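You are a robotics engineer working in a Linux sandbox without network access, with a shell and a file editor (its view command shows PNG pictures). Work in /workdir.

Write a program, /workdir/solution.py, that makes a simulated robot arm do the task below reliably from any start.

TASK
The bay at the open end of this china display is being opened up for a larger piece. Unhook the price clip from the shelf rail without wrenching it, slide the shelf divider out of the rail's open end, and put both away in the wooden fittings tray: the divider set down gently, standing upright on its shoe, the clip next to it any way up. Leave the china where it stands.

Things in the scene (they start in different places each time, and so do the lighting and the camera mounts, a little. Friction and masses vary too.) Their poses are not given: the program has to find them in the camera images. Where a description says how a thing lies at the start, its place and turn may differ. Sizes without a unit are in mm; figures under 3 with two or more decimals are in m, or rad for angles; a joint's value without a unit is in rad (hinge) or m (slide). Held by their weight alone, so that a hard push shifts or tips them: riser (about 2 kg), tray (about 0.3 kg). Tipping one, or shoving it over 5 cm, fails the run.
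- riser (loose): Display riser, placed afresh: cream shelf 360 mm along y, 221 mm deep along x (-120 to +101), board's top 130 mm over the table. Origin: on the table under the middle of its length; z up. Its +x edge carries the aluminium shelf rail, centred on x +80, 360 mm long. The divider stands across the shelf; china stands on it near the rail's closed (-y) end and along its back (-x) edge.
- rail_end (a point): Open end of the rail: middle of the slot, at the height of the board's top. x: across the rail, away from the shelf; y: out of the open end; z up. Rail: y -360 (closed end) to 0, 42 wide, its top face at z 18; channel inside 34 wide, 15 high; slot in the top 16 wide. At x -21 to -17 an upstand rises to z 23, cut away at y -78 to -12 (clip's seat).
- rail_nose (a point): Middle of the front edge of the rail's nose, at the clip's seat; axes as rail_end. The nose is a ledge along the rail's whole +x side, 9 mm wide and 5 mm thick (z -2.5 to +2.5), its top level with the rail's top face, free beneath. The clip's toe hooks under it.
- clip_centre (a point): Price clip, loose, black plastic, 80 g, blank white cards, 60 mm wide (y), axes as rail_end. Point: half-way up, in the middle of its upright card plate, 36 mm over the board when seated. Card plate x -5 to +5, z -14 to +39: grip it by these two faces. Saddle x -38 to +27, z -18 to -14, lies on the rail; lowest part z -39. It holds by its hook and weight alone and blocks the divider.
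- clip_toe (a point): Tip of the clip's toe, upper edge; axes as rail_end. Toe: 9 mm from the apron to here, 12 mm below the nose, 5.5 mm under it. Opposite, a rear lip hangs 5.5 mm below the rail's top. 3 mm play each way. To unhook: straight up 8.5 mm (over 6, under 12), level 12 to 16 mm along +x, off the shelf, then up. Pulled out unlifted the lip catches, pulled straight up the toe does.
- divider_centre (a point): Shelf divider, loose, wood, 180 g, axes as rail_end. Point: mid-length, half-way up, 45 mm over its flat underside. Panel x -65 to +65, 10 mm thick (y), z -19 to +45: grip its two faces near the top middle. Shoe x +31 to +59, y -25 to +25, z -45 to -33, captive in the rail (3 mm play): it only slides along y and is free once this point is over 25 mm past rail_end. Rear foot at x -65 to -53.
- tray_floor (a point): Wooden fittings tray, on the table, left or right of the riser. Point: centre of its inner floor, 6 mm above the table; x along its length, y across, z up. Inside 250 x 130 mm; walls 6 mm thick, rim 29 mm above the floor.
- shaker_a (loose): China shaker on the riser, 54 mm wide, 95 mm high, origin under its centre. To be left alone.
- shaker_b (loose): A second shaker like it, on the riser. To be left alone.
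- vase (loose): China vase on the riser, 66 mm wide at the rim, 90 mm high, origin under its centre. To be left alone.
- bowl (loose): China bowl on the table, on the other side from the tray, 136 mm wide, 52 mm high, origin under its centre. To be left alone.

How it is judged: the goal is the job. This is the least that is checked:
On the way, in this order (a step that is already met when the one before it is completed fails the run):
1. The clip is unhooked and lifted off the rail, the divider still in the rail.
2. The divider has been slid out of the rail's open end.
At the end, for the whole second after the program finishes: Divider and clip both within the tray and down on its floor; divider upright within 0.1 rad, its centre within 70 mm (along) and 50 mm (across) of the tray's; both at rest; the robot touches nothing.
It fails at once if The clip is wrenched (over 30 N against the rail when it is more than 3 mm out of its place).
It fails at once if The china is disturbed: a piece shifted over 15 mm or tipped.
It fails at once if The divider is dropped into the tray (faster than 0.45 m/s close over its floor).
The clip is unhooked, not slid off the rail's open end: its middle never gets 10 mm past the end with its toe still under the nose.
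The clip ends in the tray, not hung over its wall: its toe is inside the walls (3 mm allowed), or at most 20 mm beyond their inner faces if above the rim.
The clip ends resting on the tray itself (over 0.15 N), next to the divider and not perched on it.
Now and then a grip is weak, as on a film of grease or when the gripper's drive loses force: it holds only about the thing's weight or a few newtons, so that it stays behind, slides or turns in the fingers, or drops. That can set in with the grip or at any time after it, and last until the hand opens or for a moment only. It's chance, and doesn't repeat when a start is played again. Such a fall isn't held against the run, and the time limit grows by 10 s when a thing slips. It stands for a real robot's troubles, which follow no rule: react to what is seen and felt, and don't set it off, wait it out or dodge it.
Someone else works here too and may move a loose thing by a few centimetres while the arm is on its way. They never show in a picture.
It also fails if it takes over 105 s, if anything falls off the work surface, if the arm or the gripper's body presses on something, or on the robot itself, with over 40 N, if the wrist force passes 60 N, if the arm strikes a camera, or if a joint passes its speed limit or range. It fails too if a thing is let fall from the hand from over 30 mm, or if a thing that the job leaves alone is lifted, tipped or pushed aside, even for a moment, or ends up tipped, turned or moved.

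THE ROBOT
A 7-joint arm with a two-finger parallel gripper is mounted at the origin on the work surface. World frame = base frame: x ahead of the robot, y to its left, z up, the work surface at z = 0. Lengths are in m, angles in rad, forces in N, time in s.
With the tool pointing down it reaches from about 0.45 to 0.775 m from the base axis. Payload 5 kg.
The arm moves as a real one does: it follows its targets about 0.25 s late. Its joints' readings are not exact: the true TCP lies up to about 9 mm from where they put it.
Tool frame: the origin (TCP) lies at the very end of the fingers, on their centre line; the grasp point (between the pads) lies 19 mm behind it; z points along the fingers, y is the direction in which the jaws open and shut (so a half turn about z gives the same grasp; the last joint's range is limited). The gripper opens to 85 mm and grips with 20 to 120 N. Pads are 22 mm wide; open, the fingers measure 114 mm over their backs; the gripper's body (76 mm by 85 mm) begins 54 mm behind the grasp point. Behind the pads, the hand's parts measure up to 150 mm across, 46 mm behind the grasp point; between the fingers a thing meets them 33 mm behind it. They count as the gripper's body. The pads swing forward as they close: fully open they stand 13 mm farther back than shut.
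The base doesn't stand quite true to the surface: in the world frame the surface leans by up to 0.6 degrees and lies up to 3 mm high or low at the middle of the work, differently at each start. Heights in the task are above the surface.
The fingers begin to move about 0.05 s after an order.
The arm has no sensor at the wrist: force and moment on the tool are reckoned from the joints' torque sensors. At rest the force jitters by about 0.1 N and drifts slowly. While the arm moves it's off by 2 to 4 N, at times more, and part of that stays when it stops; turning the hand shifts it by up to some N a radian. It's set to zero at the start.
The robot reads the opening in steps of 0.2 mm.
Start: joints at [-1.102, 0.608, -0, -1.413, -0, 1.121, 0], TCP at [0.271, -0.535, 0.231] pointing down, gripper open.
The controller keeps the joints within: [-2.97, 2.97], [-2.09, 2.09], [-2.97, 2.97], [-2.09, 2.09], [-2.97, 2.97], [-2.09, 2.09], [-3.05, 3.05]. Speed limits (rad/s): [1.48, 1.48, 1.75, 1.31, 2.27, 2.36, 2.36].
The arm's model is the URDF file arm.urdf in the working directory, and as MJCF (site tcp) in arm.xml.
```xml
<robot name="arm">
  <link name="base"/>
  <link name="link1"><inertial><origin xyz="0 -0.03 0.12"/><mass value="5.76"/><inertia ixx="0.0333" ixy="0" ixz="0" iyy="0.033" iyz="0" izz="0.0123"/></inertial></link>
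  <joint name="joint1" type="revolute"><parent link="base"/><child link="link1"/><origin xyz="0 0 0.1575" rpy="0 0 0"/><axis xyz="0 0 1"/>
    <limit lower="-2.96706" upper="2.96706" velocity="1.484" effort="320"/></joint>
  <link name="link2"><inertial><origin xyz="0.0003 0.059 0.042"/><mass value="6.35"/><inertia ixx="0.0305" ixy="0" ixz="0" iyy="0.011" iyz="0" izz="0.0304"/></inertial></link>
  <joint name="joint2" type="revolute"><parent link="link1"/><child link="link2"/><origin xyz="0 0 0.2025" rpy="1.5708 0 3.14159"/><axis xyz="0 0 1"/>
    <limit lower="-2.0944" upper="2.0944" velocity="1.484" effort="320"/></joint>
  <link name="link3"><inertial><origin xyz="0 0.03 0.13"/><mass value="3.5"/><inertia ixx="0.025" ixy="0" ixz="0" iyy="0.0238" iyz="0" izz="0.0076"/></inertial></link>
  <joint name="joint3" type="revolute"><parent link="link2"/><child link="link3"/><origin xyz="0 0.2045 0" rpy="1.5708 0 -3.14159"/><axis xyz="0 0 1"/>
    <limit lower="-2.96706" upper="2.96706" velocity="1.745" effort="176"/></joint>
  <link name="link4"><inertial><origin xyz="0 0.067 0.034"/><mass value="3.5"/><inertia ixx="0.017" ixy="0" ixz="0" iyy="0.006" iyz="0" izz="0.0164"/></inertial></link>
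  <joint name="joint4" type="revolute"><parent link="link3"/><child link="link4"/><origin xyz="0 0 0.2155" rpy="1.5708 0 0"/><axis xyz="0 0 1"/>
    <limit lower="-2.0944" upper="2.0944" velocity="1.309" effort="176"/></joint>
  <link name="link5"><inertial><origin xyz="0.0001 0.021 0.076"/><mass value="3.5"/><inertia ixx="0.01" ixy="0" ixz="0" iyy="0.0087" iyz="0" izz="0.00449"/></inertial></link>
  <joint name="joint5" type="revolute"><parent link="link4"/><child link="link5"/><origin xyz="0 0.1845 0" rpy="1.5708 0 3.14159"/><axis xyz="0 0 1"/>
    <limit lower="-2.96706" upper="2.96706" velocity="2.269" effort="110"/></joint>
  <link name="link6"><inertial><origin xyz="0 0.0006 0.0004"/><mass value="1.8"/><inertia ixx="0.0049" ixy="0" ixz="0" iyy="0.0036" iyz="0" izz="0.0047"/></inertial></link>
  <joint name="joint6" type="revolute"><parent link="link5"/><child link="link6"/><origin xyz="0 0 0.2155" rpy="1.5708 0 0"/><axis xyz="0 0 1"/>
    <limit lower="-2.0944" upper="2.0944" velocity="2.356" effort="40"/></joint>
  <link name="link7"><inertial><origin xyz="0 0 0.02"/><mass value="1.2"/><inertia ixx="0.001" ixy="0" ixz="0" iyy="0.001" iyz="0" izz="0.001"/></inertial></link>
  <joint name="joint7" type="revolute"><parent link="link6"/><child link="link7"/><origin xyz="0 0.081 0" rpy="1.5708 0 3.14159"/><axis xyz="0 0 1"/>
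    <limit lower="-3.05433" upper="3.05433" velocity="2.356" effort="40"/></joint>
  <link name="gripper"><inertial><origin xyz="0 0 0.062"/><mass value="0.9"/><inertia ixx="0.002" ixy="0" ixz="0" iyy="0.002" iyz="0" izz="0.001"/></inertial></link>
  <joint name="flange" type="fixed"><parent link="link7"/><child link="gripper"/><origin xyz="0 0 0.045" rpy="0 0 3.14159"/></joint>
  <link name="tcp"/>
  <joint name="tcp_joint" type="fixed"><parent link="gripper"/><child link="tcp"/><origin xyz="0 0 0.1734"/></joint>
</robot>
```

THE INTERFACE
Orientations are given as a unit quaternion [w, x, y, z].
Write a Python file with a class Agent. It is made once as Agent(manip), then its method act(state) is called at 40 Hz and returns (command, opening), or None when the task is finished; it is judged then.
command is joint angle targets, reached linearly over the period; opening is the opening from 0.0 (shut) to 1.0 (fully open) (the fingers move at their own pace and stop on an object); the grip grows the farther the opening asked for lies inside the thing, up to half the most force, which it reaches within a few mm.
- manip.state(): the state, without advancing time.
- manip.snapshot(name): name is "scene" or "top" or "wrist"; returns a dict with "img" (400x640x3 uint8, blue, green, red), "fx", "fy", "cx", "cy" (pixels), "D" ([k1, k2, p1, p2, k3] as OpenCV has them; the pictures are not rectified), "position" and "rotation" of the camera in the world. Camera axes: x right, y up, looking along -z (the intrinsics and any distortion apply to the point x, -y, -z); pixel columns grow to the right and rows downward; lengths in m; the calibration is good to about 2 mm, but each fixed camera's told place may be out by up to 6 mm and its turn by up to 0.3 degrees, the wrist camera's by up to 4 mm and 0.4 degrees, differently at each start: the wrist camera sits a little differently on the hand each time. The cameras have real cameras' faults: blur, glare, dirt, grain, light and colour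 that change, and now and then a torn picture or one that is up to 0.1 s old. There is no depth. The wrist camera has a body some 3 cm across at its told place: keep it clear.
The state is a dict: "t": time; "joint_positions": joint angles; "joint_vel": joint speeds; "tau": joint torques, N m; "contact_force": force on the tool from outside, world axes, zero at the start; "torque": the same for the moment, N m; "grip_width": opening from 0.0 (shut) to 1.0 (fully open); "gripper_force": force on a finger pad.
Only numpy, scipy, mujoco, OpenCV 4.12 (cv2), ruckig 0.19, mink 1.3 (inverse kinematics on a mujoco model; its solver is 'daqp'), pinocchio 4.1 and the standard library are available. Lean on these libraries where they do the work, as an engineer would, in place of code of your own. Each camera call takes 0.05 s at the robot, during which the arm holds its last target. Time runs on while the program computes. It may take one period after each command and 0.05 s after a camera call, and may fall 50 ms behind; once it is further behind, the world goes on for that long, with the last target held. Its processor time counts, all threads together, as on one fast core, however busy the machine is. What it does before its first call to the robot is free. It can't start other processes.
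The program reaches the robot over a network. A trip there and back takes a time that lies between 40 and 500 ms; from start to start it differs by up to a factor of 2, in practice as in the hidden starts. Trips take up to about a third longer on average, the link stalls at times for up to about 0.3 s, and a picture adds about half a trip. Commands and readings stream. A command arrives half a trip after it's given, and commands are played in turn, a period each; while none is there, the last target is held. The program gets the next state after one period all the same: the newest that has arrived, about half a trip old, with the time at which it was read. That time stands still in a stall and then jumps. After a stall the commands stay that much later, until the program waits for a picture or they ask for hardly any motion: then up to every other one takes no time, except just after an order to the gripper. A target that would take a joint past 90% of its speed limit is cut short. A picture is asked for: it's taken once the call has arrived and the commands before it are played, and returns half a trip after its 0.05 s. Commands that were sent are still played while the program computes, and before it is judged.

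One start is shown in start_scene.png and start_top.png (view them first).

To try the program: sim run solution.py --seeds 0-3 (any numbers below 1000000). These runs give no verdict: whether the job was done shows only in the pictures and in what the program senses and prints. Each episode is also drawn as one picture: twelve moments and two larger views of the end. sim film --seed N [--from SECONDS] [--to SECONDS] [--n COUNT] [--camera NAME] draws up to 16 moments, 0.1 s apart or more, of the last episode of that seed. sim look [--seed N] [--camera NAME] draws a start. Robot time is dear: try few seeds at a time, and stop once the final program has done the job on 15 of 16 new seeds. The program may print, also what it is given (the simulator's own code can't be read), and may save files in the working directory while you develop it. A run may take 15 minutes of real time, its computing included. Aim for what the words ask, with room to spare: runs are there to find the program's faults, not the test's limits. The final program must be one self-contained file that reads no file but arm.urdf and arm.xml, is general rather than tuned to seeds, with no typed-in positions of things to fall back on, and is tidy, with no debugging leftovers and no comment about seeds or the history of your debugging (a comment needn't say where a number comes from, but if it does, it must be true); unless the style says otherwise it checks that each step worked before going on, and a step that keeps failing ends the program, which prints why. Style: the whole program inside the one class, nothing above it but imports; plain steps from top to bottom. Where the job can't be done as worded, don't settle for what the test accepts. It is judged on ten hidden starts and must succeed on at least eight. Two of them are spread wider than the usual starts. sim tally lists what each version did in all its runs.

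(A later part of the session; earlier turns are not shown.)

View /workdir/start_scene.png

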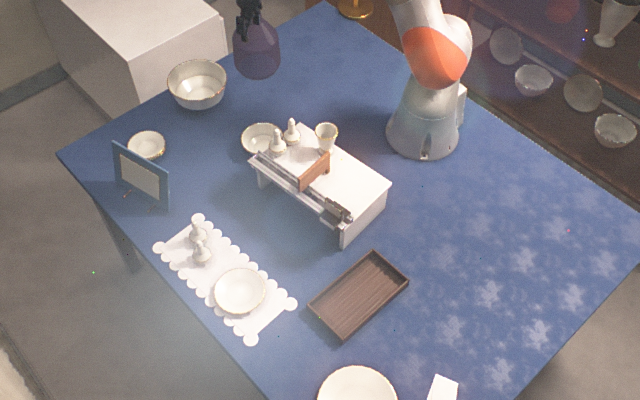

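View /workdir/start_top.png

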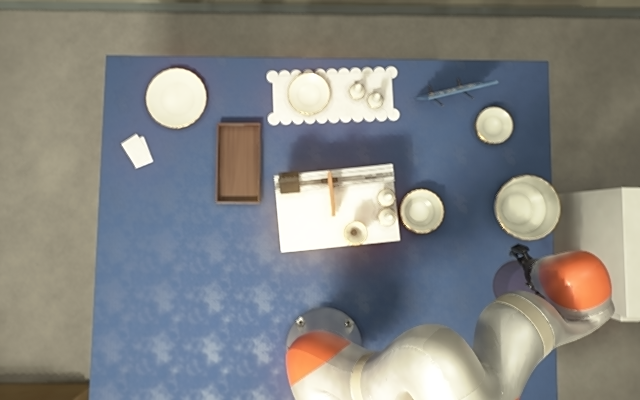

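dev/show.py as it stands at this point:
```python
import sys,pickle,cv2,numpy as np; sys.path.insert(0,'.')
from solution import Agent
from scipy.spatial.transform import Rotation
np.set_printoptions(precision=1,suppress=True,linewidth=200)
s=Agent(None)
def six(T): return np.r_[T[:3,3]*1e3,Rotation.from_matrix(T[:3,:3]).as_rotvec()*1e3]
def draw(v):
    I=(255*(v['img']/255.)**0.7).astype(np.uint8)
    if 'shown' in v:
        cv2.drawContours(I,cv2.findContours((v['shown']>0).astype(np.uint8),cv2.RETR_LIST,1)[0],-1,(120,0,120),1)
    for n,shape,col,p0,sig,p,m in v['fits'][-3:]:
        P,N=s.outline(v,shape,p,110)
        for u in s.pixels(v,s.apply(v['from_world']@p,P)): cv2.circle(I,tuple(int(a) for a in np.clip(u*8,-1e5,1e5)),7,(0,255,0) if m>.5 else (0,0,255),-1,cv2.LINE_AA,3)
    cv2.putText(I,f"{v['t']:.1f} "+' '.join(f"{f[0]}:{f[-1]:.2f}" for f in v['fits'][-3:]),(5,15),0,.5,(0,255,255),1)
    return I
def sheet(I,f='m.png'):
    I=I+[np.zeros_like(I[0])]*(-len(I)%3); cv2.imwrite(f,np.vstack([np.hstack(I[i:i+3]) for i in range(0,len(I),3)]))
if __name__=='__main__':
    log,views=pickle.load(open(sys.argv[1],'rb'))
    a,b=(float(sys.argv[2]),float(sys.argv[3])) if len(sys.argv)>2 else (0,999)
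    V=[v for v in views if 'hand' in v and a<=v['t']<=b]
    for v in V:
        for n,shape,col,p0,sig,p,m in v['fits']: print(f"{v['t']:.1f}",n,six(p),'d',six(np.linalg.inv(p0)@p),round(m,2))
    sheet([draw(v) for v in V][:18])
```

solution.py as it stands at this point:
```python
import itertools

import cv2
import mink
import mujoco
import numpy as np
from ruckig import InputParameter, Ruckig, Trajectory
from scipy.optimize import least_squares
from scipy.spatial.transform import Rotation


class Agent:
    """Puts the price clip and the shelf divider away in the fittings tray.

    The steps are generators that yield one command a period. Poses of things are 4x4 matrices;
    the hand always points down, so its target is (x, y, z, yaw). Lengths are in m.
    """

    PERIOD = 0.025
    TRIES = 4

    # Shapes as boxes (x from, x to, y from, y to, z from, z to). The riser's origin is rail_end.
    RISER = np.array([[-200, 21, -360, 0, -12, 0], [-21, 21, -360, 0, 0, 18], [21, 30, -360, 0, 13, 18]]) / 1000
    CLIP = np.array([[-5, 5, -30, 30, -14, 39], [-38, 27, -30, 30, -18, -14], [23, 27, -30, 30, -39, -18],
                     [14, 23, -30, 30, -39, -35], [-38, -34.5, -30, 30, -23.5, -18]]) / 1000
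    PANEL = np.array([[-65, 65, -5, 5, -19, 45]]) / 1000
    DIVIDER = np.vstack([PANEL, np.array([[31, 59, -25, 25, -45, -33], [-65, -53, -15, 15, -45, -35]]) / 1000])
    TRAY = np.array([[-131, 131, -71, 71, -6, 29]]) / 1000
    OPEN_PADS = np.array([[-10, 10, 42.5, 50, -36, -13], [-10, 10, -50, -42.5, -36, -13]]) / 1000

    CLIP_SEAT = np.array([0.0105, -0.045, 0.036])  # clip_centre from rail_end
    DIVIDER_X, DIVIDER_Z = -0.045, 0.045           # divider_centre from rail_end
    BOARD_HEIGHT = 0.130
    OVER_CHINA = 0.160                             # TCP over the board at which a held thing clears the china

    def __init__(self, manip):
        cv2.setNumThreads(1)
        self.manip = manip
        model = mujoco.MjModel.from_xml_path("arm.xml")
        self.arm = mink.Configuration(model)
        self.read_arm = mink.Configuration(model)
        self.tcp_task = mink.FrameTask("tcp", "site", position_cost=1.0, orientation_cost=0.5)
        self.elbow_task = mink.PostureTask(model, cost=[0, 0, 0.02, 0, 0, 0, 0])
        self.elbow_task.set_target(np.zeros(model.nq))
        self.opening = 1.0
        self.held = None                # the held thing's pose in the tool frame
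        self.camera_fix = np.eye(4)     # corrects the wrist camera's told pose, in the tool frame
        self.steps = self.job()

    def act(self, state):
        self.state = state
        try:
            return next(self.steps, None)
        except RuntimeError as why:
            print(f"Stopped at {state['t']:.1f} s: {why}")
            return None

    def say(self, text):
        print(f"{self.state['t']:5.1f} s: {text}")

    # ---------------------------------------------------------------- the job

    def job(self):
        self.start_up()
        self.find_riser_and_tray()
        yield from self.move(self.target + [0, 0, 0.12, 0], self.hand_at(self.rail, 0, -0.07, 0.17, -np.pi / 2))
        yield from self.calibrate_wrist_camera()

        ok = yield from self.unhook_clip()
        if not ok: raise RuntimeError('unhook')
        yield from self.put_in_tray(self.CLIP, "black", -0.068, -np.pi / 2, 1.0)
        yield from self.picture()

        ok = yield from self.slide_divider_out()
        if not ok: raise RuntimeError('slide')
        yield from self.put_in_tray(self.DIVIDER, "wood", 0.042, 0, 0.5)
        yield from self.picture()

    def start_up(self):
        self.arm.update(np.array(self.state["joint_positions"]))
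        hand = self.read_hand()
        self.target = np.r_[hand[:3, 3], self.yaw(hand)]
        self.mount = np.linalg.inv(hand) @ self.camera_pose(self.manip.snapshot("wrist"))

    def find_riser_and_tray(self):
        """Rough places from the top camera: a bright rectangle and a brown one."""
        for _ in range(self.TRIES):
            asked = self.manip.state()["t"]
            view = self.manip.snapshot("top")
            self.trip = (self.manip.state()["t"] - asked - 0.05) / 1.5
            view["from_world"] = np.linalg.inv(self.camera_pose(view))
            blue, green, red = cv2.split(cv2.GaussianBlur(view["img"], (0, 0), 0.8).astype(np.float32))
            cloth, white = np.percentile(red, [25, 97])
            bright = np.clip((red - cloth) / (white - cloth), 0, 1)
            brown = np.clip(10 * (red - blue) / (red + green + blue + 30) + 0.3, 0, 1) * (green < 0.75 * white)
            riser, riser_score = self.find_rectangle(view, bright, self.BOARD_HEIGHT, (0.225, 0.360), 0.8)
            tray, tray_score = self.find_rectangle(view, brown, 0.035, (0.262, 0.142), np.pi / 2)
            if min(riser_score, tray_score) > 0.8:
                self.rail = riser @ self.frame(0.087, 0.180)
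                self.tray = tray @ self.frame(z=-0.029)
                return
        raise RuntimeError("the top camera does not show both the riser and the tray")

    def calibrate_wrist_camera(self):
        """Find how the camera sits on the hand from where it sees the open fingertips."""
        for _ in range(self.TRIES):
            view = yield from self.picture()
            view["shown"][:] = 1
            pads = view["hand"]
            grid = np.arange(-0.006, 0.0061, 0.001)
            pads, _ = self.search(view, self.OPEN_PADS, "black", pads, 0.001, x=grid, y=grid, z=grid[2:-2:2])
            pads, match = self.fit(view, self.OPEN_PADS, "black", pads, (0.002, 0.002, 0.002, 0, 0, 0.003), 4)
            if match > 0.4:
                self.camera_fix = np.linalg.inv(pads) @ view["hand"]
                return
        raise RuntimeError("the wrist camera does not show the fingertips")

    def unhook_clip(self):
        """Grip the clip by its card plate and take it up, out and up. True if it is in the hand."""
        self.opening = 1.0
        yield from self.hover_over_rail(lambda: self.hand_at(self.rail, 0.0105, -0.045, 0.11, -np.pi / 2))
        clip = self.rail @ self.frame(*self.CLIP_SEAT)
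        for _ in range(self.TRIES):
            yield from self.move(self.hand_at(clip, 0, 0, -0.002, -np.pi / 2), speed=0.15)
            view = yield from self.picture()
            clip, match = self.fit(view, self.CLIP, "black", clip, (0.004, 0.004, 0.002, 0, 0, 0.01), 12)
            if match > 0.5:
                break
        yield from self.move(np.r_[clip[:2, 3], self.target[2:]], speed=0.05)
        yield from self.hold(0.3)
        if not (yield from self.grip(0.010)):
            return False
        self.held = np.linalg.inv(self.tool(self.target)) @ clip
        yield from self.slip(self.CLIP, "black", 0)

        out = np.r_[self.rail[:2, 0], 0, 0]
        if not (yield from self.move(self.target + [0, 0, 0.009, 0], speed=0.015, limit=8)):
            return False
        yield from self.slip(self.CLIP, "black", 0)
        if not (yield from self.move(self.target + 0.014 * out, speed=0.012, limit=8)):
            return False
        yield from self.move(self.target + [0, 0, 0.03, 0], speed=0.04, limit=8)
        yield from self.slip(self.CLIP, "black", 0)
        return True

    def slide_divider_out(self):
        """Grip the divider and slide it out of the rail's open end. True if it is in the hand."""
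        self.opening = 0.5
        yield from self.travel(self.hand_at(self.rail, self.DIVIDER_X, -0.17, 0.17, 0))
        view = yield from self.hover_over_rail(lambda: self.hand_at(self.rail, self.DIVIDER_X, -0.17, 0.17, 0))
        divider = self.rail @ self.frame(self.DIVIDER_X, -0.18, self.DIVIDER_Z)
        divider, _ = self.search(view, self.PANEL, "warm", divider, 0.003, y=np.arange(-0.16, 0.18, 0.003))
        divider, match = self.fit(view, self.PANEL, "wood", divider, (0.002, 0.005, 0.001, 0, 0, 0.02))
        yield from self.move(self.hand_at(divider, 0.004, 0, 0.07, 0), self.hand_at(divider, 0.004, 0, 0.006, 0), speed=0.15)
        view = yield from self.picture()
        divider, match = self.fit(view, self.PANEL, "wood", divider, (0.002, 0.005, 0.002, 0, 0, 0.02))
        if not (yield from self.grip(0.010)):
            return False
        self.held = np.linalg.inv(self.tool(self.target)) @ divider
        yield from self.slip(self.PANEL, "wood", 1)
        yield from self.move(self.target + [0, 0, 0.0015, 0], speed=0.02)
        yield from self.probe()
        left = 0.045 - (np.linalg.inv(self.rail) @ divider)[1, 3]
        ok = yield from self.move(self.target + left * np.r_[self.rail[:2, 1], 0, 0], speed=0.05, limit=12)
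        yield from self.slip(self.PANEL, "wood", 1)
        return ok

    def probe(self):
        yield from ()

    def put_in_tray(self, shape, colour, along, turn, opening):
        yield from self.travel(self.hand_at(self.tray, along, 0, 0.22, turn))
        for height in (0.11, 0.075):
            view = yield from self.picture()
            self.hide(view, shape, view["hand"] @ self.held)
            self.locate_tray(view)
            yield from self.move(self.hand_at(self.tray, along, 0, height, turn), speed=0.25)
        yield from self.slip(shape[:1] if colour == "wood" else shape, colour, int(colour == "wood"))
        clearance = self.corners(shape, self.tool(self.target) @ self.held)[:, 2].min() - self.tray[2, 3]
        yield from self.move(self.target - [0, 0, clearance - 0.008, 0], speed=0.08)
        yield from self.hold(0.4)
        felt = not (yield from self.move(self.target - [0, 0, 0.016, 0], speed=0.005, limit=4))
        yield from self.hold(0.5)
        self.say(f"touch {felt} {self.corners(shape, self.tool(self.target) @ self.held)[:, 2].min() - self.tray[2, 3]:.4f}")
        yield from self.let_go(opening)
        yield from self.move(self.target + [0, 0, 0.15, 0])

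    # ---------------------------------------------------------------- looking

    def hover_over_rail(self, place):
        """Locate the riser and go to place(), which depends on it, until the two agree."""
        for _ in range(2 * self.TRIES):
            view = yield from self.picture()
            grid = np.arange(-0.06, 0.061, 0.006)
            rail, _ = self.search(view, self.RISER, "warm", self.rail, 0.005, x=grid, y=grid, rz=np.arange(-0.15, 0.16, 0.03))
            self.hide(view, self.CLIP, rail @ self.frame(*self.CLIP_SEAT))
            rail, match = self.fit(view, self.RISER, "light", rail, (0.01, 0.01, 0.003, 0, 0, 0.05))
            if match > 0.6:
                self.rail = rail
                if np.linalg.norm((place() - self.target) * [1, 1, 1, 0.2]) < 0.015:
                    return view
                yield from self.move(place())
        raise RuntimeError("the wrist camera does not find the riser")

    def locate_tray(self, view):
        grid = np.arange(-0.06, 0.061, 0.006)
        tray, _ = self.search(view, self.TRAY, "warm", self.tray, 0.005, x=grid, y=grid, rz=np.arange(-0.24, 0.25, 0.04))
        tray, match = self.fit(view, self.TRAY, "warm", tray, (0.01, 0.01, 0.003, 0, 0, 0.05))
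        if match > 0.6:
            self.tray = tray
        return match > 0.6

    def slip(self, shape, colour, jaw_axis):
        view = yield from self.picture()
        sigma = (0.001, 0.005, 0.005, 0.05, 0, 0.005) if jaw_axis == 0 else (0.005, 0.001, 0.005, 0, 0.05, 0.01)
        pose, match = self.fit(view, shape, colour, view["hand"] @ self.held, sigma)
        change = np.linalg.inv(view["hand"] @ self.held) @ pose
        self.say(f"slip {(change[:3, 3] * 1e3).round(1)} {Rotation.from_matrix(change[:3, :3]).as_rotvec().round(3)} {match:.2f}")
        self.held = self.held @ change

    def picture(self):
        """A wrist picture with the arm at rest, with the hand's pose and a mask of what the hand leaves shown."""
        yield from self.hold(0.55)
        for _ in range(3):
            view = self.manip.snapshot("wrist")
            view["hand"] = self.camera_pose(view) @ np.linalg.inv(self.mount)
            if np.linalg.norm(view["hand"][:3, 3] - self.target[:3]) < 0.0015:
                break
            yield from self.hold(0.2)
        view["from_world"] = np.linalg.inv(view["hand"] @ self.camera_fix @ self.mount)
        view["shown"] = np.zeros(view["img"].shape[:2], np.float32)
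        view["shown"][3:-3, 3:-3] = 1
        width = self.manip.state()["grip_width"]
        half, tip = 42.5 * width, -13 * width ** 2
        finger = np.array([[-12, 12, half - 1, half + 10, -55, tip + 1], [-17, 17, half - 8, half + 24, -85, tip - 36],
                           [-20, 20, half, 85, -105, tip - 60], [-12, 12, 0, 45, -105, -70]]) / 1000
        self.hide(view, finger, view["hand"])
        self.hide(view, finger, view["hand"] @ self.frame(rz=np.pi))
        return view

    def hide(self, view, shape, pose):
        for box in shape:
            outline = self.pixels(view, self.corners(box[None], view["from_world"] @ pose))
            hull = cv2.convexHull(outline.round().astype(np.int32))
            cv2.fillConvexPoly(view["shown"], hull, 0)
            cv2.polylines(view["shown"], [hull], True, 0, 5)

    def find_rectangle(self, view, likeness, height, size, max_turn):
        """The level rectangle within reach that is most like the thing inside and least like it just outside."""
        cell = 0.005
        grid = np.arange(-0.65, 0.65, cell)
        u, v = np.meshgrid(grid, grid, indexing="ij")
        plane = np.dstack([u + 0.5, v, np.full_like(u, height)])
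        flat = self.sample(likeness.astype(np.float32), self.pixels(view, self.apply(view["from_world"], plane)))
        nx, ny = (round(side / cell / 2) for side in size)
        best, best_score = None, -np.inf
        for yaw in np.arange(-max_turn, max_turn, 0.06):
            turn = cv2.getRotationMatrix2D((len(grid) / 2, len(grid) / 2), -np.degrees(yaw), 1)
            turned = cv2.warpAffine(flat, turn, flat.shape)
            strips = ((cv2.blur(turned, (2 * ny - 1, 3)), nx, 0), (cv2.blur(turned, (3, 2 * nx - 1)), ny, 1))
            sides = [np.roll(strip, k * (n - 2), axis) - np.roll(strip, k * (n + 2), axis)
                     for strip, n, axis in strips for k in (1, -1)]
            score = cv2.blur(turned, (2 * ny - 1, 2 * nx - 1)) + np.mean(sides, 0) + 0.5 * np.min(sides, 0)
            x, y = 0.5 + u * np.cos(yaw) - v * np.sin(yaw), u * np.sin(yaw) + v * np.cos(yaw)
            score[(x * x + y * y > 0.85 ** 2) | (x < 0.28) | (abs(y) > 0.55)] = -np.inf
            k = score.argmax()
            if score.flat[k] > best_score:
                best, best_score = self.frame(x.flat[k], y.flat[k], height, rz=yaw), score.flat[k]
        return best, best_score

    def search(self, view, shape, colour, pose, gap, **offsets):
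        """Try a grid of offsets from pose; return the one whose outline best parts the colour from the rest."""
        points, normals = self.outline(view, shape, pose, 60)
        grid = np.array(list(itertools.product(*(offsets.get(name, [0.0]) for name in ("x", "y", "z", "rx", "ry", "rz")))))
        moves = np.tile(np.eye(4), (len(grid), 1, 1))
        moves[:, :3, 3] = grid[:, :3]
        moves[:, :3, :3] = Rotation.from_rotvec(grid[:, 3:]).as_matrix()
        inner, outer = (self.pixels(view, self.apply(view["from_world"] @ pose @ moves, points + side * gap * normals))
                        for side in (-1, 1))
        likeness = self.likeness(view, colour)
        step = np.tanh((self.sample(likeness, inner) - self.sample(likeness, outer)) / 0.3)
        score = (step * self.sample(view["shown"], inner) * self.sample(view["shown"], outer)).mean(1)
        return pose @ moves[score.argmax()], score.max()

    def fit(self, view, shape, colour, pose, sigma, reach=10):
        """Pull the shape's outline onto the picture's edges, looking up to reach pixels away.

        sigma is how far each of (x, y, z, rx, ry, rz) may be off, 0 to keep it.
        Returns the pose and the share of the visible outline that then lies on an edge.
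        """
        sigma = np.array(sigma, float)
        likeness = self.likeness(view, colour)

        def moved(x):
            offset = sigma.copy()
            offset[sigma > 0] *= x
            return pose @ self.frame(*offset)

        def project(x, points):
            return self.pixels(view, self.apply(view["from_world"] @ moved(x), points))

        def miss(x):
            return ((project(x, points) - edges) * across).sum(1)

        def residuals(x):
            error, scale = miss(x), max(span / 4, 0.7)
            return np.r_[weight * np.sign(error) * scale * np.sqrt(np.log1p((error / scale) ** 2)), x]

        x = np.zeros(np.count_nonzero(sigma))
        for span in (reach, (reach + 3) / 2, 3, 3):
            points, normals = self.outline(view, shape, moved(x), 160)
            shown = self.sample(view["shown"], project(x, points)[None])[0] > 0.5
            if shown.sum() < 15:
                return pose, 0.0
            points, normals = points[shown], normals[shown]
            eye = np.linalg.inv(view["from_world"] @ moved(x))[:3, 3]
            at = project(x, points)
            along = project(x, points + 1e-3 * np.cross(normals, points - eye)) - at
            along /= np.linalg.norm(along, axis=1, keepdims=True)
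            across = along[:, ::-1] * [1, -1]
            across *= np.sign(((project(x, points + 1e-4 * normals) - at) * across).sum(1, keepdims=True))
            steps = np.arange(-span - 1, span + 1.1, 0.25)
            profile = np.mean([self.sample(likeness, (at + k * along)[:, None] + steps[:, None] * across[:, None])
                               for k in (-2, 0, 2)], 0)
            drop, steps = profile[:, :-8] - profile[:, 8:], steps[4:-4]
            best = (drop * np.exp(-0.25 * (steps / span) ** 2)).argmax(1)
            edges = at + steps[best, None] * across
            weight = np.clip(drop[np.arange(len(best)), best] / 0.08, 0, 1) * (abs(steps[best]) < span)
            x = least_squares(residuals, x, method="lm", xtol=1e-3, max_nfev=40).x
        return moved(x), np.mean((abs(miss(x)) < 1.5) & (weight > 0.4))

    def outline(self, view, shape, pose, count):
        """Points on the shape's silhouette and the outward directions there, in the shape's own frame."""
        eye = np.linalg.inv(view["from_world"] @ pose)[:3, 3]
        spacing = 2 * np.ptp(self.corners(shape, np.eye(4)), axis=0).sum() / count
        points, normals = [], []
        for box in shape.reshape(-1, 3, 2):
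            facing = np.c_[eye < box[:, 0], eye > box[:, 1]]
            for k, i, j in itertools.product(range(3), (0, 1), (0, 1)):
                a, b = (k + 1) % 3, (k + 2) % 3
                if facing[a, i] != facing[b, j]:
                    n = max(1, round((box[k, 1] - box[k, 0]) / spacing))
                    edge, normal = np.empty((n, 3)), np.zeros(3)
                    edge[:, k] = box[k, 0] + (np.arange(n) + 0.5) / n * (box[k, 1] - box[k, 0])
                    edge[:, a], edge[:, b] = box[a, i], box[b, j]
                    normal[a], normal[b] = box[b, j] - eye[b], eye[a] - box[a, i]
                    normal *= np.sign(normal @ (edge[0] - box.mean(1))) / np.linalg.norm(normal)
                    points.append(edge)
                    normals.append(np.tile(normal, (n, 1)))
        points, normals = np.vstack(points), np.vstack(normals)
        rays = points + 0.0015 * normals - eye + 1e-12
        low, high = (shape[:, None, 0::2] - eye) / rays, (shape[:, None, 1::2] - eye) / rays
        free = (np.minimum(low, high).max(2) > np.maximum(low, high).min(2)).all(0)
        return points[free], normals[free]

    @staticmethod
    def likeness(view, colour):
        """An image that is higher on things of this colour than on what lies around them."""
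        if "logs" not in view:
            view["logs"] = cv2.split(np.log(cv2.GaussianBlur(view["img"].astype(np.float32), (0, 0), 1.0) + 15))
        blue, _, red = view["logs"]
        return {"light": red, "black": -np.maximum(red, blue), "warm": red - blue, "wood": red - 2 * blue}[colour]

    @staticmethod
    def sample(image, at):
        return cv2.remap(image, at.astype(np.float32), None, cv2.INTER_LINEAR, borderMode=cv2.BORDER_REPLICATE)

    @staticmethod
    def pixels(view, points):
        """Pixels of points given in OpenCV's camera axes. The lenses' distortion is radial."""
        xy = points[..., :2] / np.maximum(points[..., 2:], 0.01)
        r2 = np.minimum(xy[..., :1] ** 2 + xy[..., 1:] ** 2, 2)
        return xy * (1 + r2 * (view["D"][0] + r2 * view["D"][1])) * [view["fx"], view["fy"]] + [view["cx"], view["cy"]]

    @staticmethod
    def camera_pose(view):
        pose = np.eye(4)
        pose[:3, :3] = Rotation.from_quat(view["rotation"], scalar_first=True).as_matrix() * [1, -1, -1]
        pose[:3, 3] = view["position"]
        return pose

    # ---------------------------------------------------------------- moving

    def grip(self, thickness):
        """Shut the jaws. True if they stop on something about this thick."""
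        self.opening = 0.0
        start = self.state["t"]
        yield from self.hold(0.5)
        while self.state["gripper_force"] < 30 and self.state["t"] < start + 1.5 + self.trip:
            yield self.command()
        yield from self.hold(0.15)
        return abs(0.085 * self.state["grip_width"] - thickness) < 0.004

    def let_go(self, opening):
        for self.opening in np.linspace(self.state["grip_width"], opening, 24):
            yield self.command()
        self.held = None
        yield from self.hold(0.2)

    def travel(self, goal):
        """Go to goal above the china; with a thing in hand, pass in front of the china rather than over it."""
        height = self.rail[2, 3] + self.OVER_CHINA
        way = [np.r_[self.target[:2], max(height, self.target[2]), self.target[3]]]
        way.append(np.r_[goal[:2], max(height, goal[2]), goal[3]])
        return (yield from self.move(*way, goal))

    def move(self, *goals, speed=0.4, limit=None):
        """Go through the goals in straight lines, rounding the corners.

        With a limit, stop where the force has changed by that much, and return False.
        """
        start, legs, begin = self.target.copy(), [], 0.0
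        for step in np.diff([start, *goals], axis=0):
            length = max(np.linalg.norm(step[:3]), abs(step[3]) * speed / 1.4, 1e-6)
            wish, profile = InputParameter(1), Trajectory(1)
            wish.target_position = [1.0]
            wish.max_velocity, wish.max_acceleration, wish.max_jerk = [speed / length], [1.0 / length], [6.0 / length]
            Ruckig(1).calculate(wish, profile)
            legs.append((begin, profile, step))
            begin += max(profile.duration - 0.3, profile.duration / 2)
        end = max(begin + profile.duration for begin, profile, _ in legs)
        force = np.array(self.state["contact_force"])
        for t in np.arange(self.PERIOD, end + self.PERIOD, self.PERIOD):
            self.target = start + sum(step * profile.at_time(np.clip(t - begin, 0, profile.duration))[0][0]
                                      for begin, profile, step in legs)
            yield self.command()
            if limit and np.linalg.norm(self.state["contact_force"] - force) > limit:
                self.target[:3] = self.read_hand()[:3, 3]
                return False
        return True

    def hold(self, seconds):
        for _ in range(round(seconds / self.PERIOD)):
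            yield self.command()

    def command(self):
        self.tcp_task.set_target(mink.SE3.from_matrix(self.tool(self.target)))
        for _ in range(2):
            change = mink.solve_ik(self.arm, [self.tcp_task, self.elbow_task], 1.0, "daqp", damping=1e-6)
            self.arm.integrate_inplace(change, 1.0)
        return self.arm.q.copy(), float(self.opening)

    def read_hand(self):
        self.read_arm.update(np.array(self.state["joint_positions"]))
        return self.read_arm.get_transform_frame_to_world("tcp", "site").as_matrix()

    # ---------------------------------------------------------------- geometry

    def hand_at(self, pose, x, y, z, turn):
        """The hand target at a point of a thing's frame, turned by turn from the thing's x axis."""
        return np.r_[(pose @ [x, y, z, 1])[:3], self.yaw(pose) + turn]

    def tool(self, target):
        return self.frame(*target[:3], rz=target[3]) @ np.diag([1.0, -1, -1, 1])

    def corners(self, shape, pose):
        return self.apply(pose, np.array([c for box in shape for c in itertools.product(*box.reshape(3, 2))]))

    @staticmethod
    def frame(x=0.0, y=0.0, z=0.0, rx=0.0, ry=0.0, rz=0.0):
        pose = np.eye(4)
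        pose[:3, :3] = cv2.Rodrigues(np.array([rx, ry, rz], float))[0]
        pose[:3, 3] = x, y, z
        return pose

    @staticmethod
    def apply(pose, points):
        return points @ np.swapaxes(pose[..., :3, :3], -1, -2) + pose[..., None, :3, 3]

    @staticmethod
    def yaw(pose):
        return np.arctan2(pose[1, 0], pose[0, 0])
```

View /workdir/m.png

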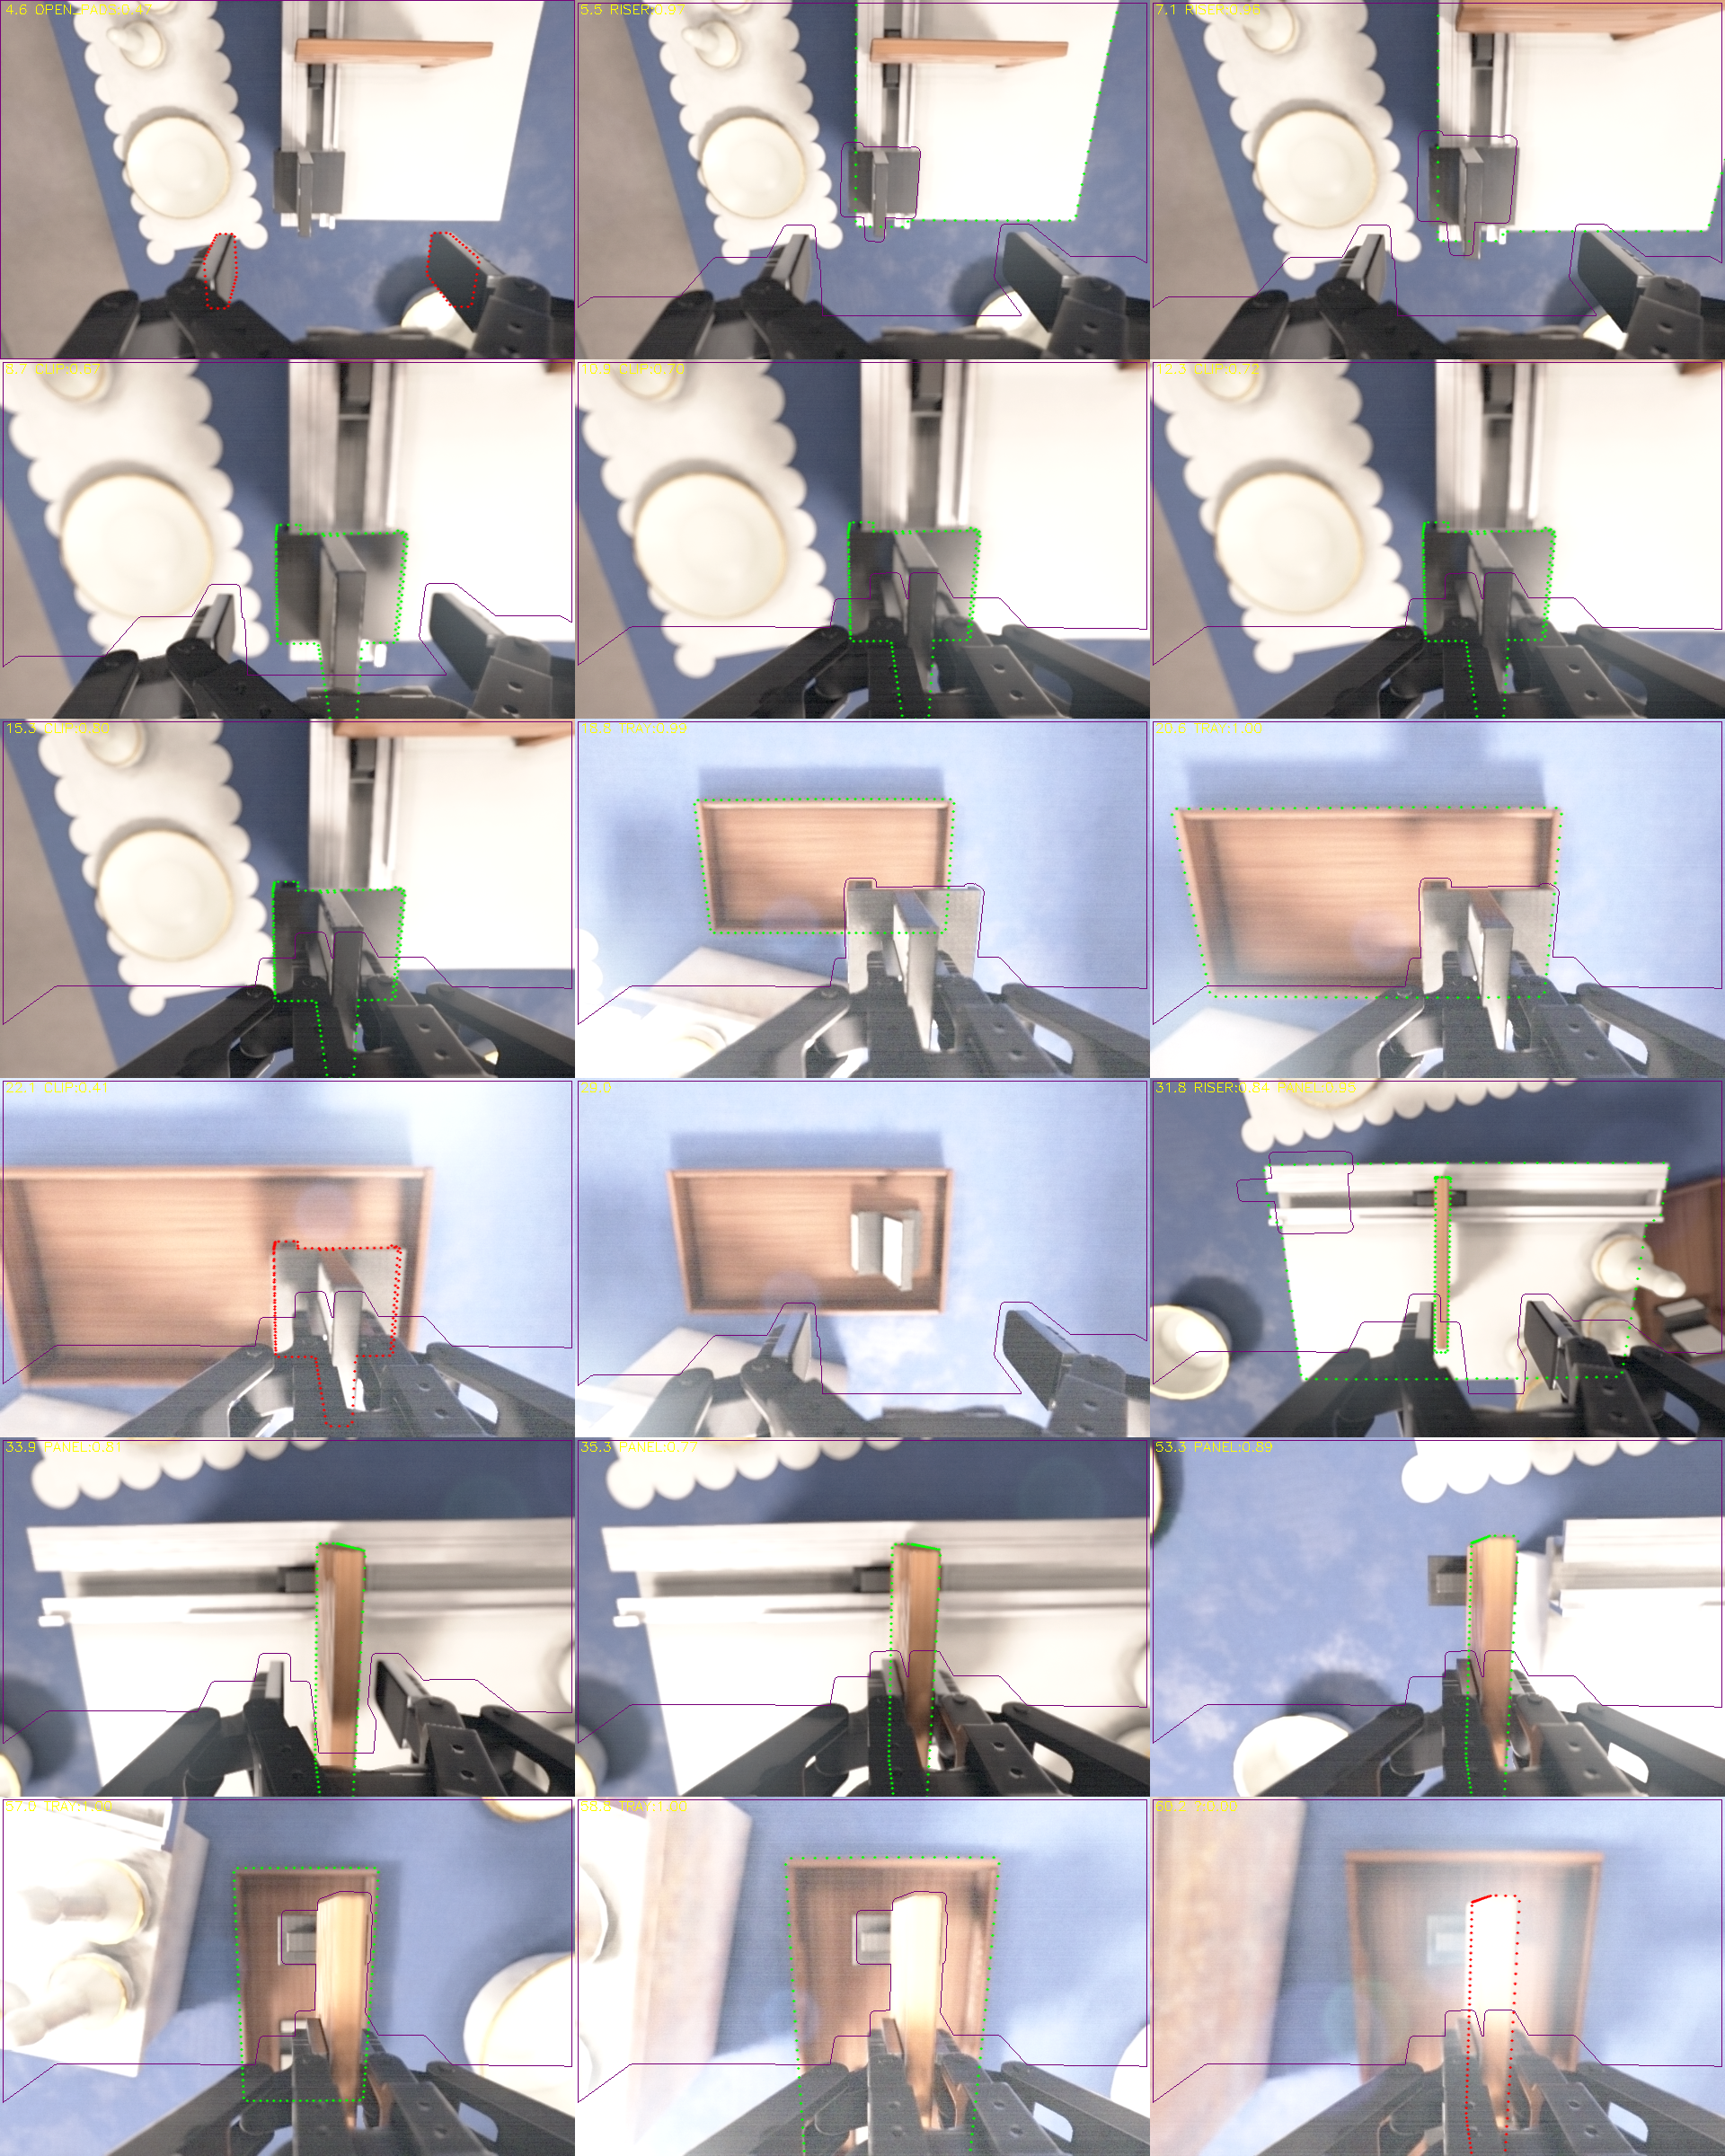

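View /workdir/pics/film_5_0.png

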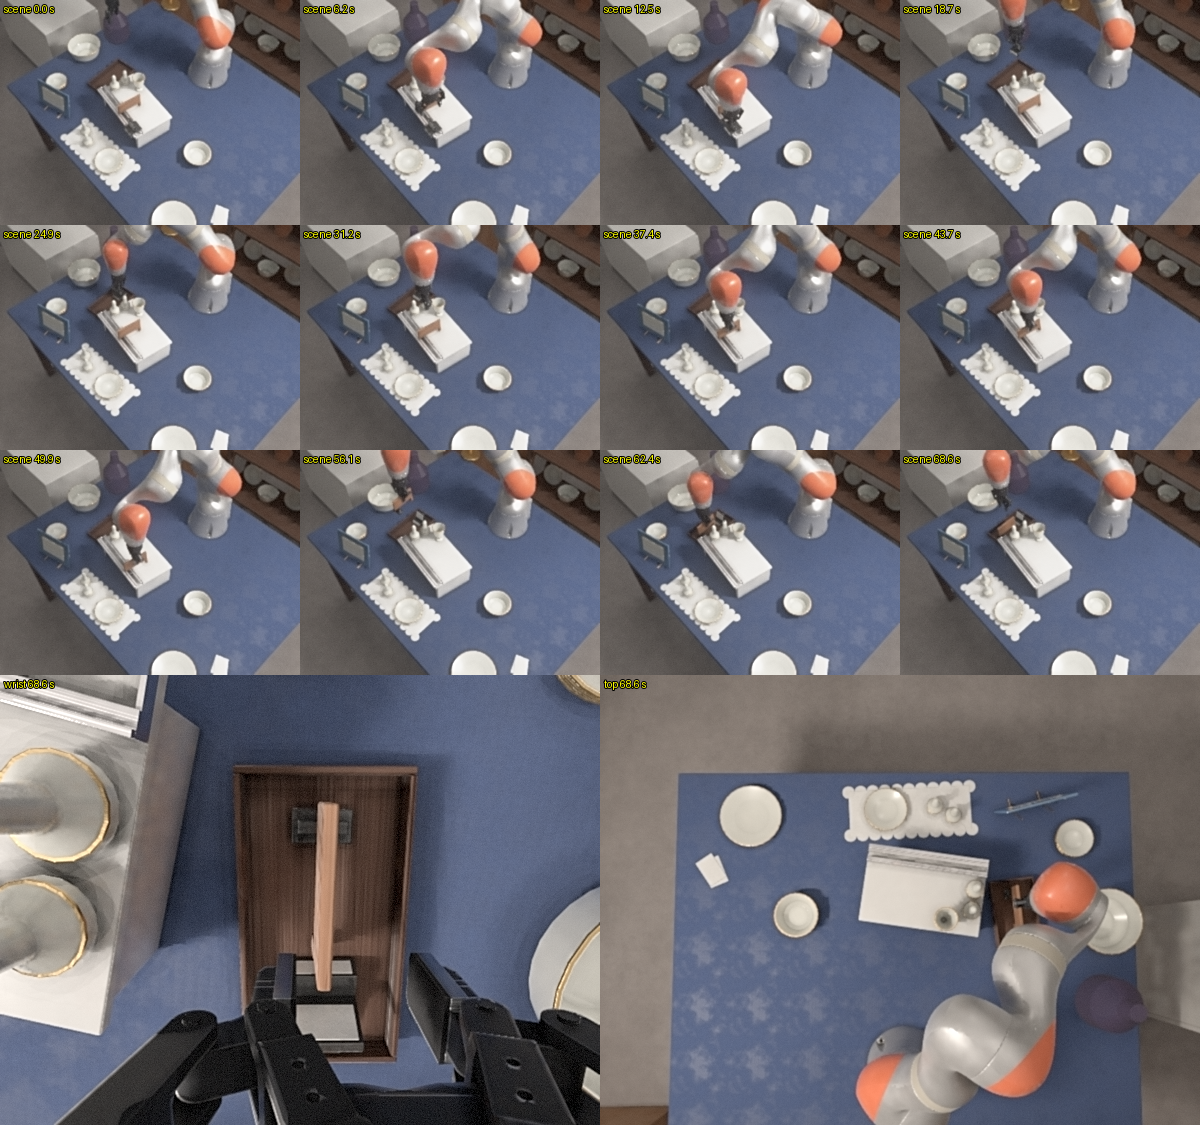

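```bash
cd /workdir; python - <<'E'
s=open('solution.py').read()
s=s.replace('''        step = np.tanh((self.sample(likeness, inner) - self.sample(likeness, outer)) / 0.3)
''','''        step = np.tanh(self.contrast(self.sample(likeness, inner), self.sample(likeness, outer)) / 0.3)
''')
s=s.replace("drop, steps = profile[:, :-8] - profile[:, 8:], steps[4:-4]","drop, steps = self.contrast(profile[:, :-8], profile[:, 8:]), steps[4:-4]")
s=s.replace('''        """An image that is higher on things of this colour than on what lies around them."""''','''        """An image that is higher on things of this colour than around them; for "any", brightness and hue."""''')
s=s.replace('''        blue, _, red = view["logs"]
''','''        blue, green, red = view["logs"]
        if colour == "any":
            return cv2.merge([green, 1.5 * (red - blue)])
''')
s=s.replace('''    @staticmethod
    def sample(''','''    @staticmethod
    def contrast(inner, outer):
        return inner - outer if inner.ndim == 2 else np.linalg.norm(inner - outer, axis=2)

    @staticmethod
    def sample(''')
open('solution.py','w').write(s)
E
cat > dev/t2.py <<'E'
import sys; sys.path.insert(0,'dev')
from show import *
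log,views=pickle.load(open(sys.argv[1],'rb')); inv=np.linalg.inv
V=[v for v in views if 'hand' in v]
def remask(v,w):
    v['shown'][3:-3,3:-3]=1
    half, tip = 42.5 * w, -13 * w ** 2
    finger = np.array([[-11, 11, half, half + 9, -55, tip], [-13, 13, half - 6, half + 20, -85, tip - 42],[-16, 16, half, 85, -105, tip - 66], [-8, 8, 0, 45, -105, -72]]) / 1000
    s.hide(v,finger,v['hand']); s.hide(v,finger,v['hand']@s.frame(rz=np.pi))
I=[]
for shape,a,b,sig in ((s.CLIP,10,23,(0.001, 0.005, 0.005, 0.05, 0, 0.005)),(s.PANEL,35,61,(0.005, 0.001, 0.005, 0, 0.05, 0.01))):
    W=[v for v in V if a<v['t']<b]; held=inv(W[0]['hand'])@W[0]['fits'][0][3]
    for v in W:
        remask(v,.11)
        p,m=s.fit(v,shape,'any',v['hand']@held,sig,6); print(round(v['t'],1),six(inv(v['hand']@held)@p),round(m,2))
        v['fits']=[('',shape,0,0,0,p,m)]; I.append(cv2.resize(draw(v)[60:360,170:490],None,fx=2,fy=2))
v=V[0]; im=draw(v)
I+= [cv2.resize(im[240:360,170:298],(640,600),interpolation=2),cv2.resize(im[240:360,440:568],(640,600),interpolation=2)]
sheet(I)
E
python dev/t2.py data/r_1799217906_4144.pkl
```

View /workdir/m.png

```text
10.9 [-0.3 -0.4 -0.   8.5  0.   2.5] 0.73
12.3 [-0.2  0.2 -0.2 -8.6  0.   3.2] 0.73
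15.3 [-0.1 -0.4  0.4 11.1  0.  -2. ] 0.79
18.8 [ 0.7 -1.8  3.3 21.   0.  -3.8] 0.73
20.6 [ 0.8 -2.   3.5 39.3 -0.  -8.3] 0.76
22.1 [ 1.  -2.3  5.4 40.2  0.  -4.9] 0.74
35.3 [-0.   0.7  2.5  0.  11.6 -1.6] 0.94
53.3 [  2.3   0.8   2.    0.  -44.6  -4.6] 0.63
57.0 [ 3.4  0.8  4.8  0.  -9.6 -1.2] 0.62
58.8 [  3.3   1.1   1.4   0.  -37.9  -3.8] 0.72
60.2 [  1.    1.2   2.2  -0.  -41.9  -1.4] 0.59
```

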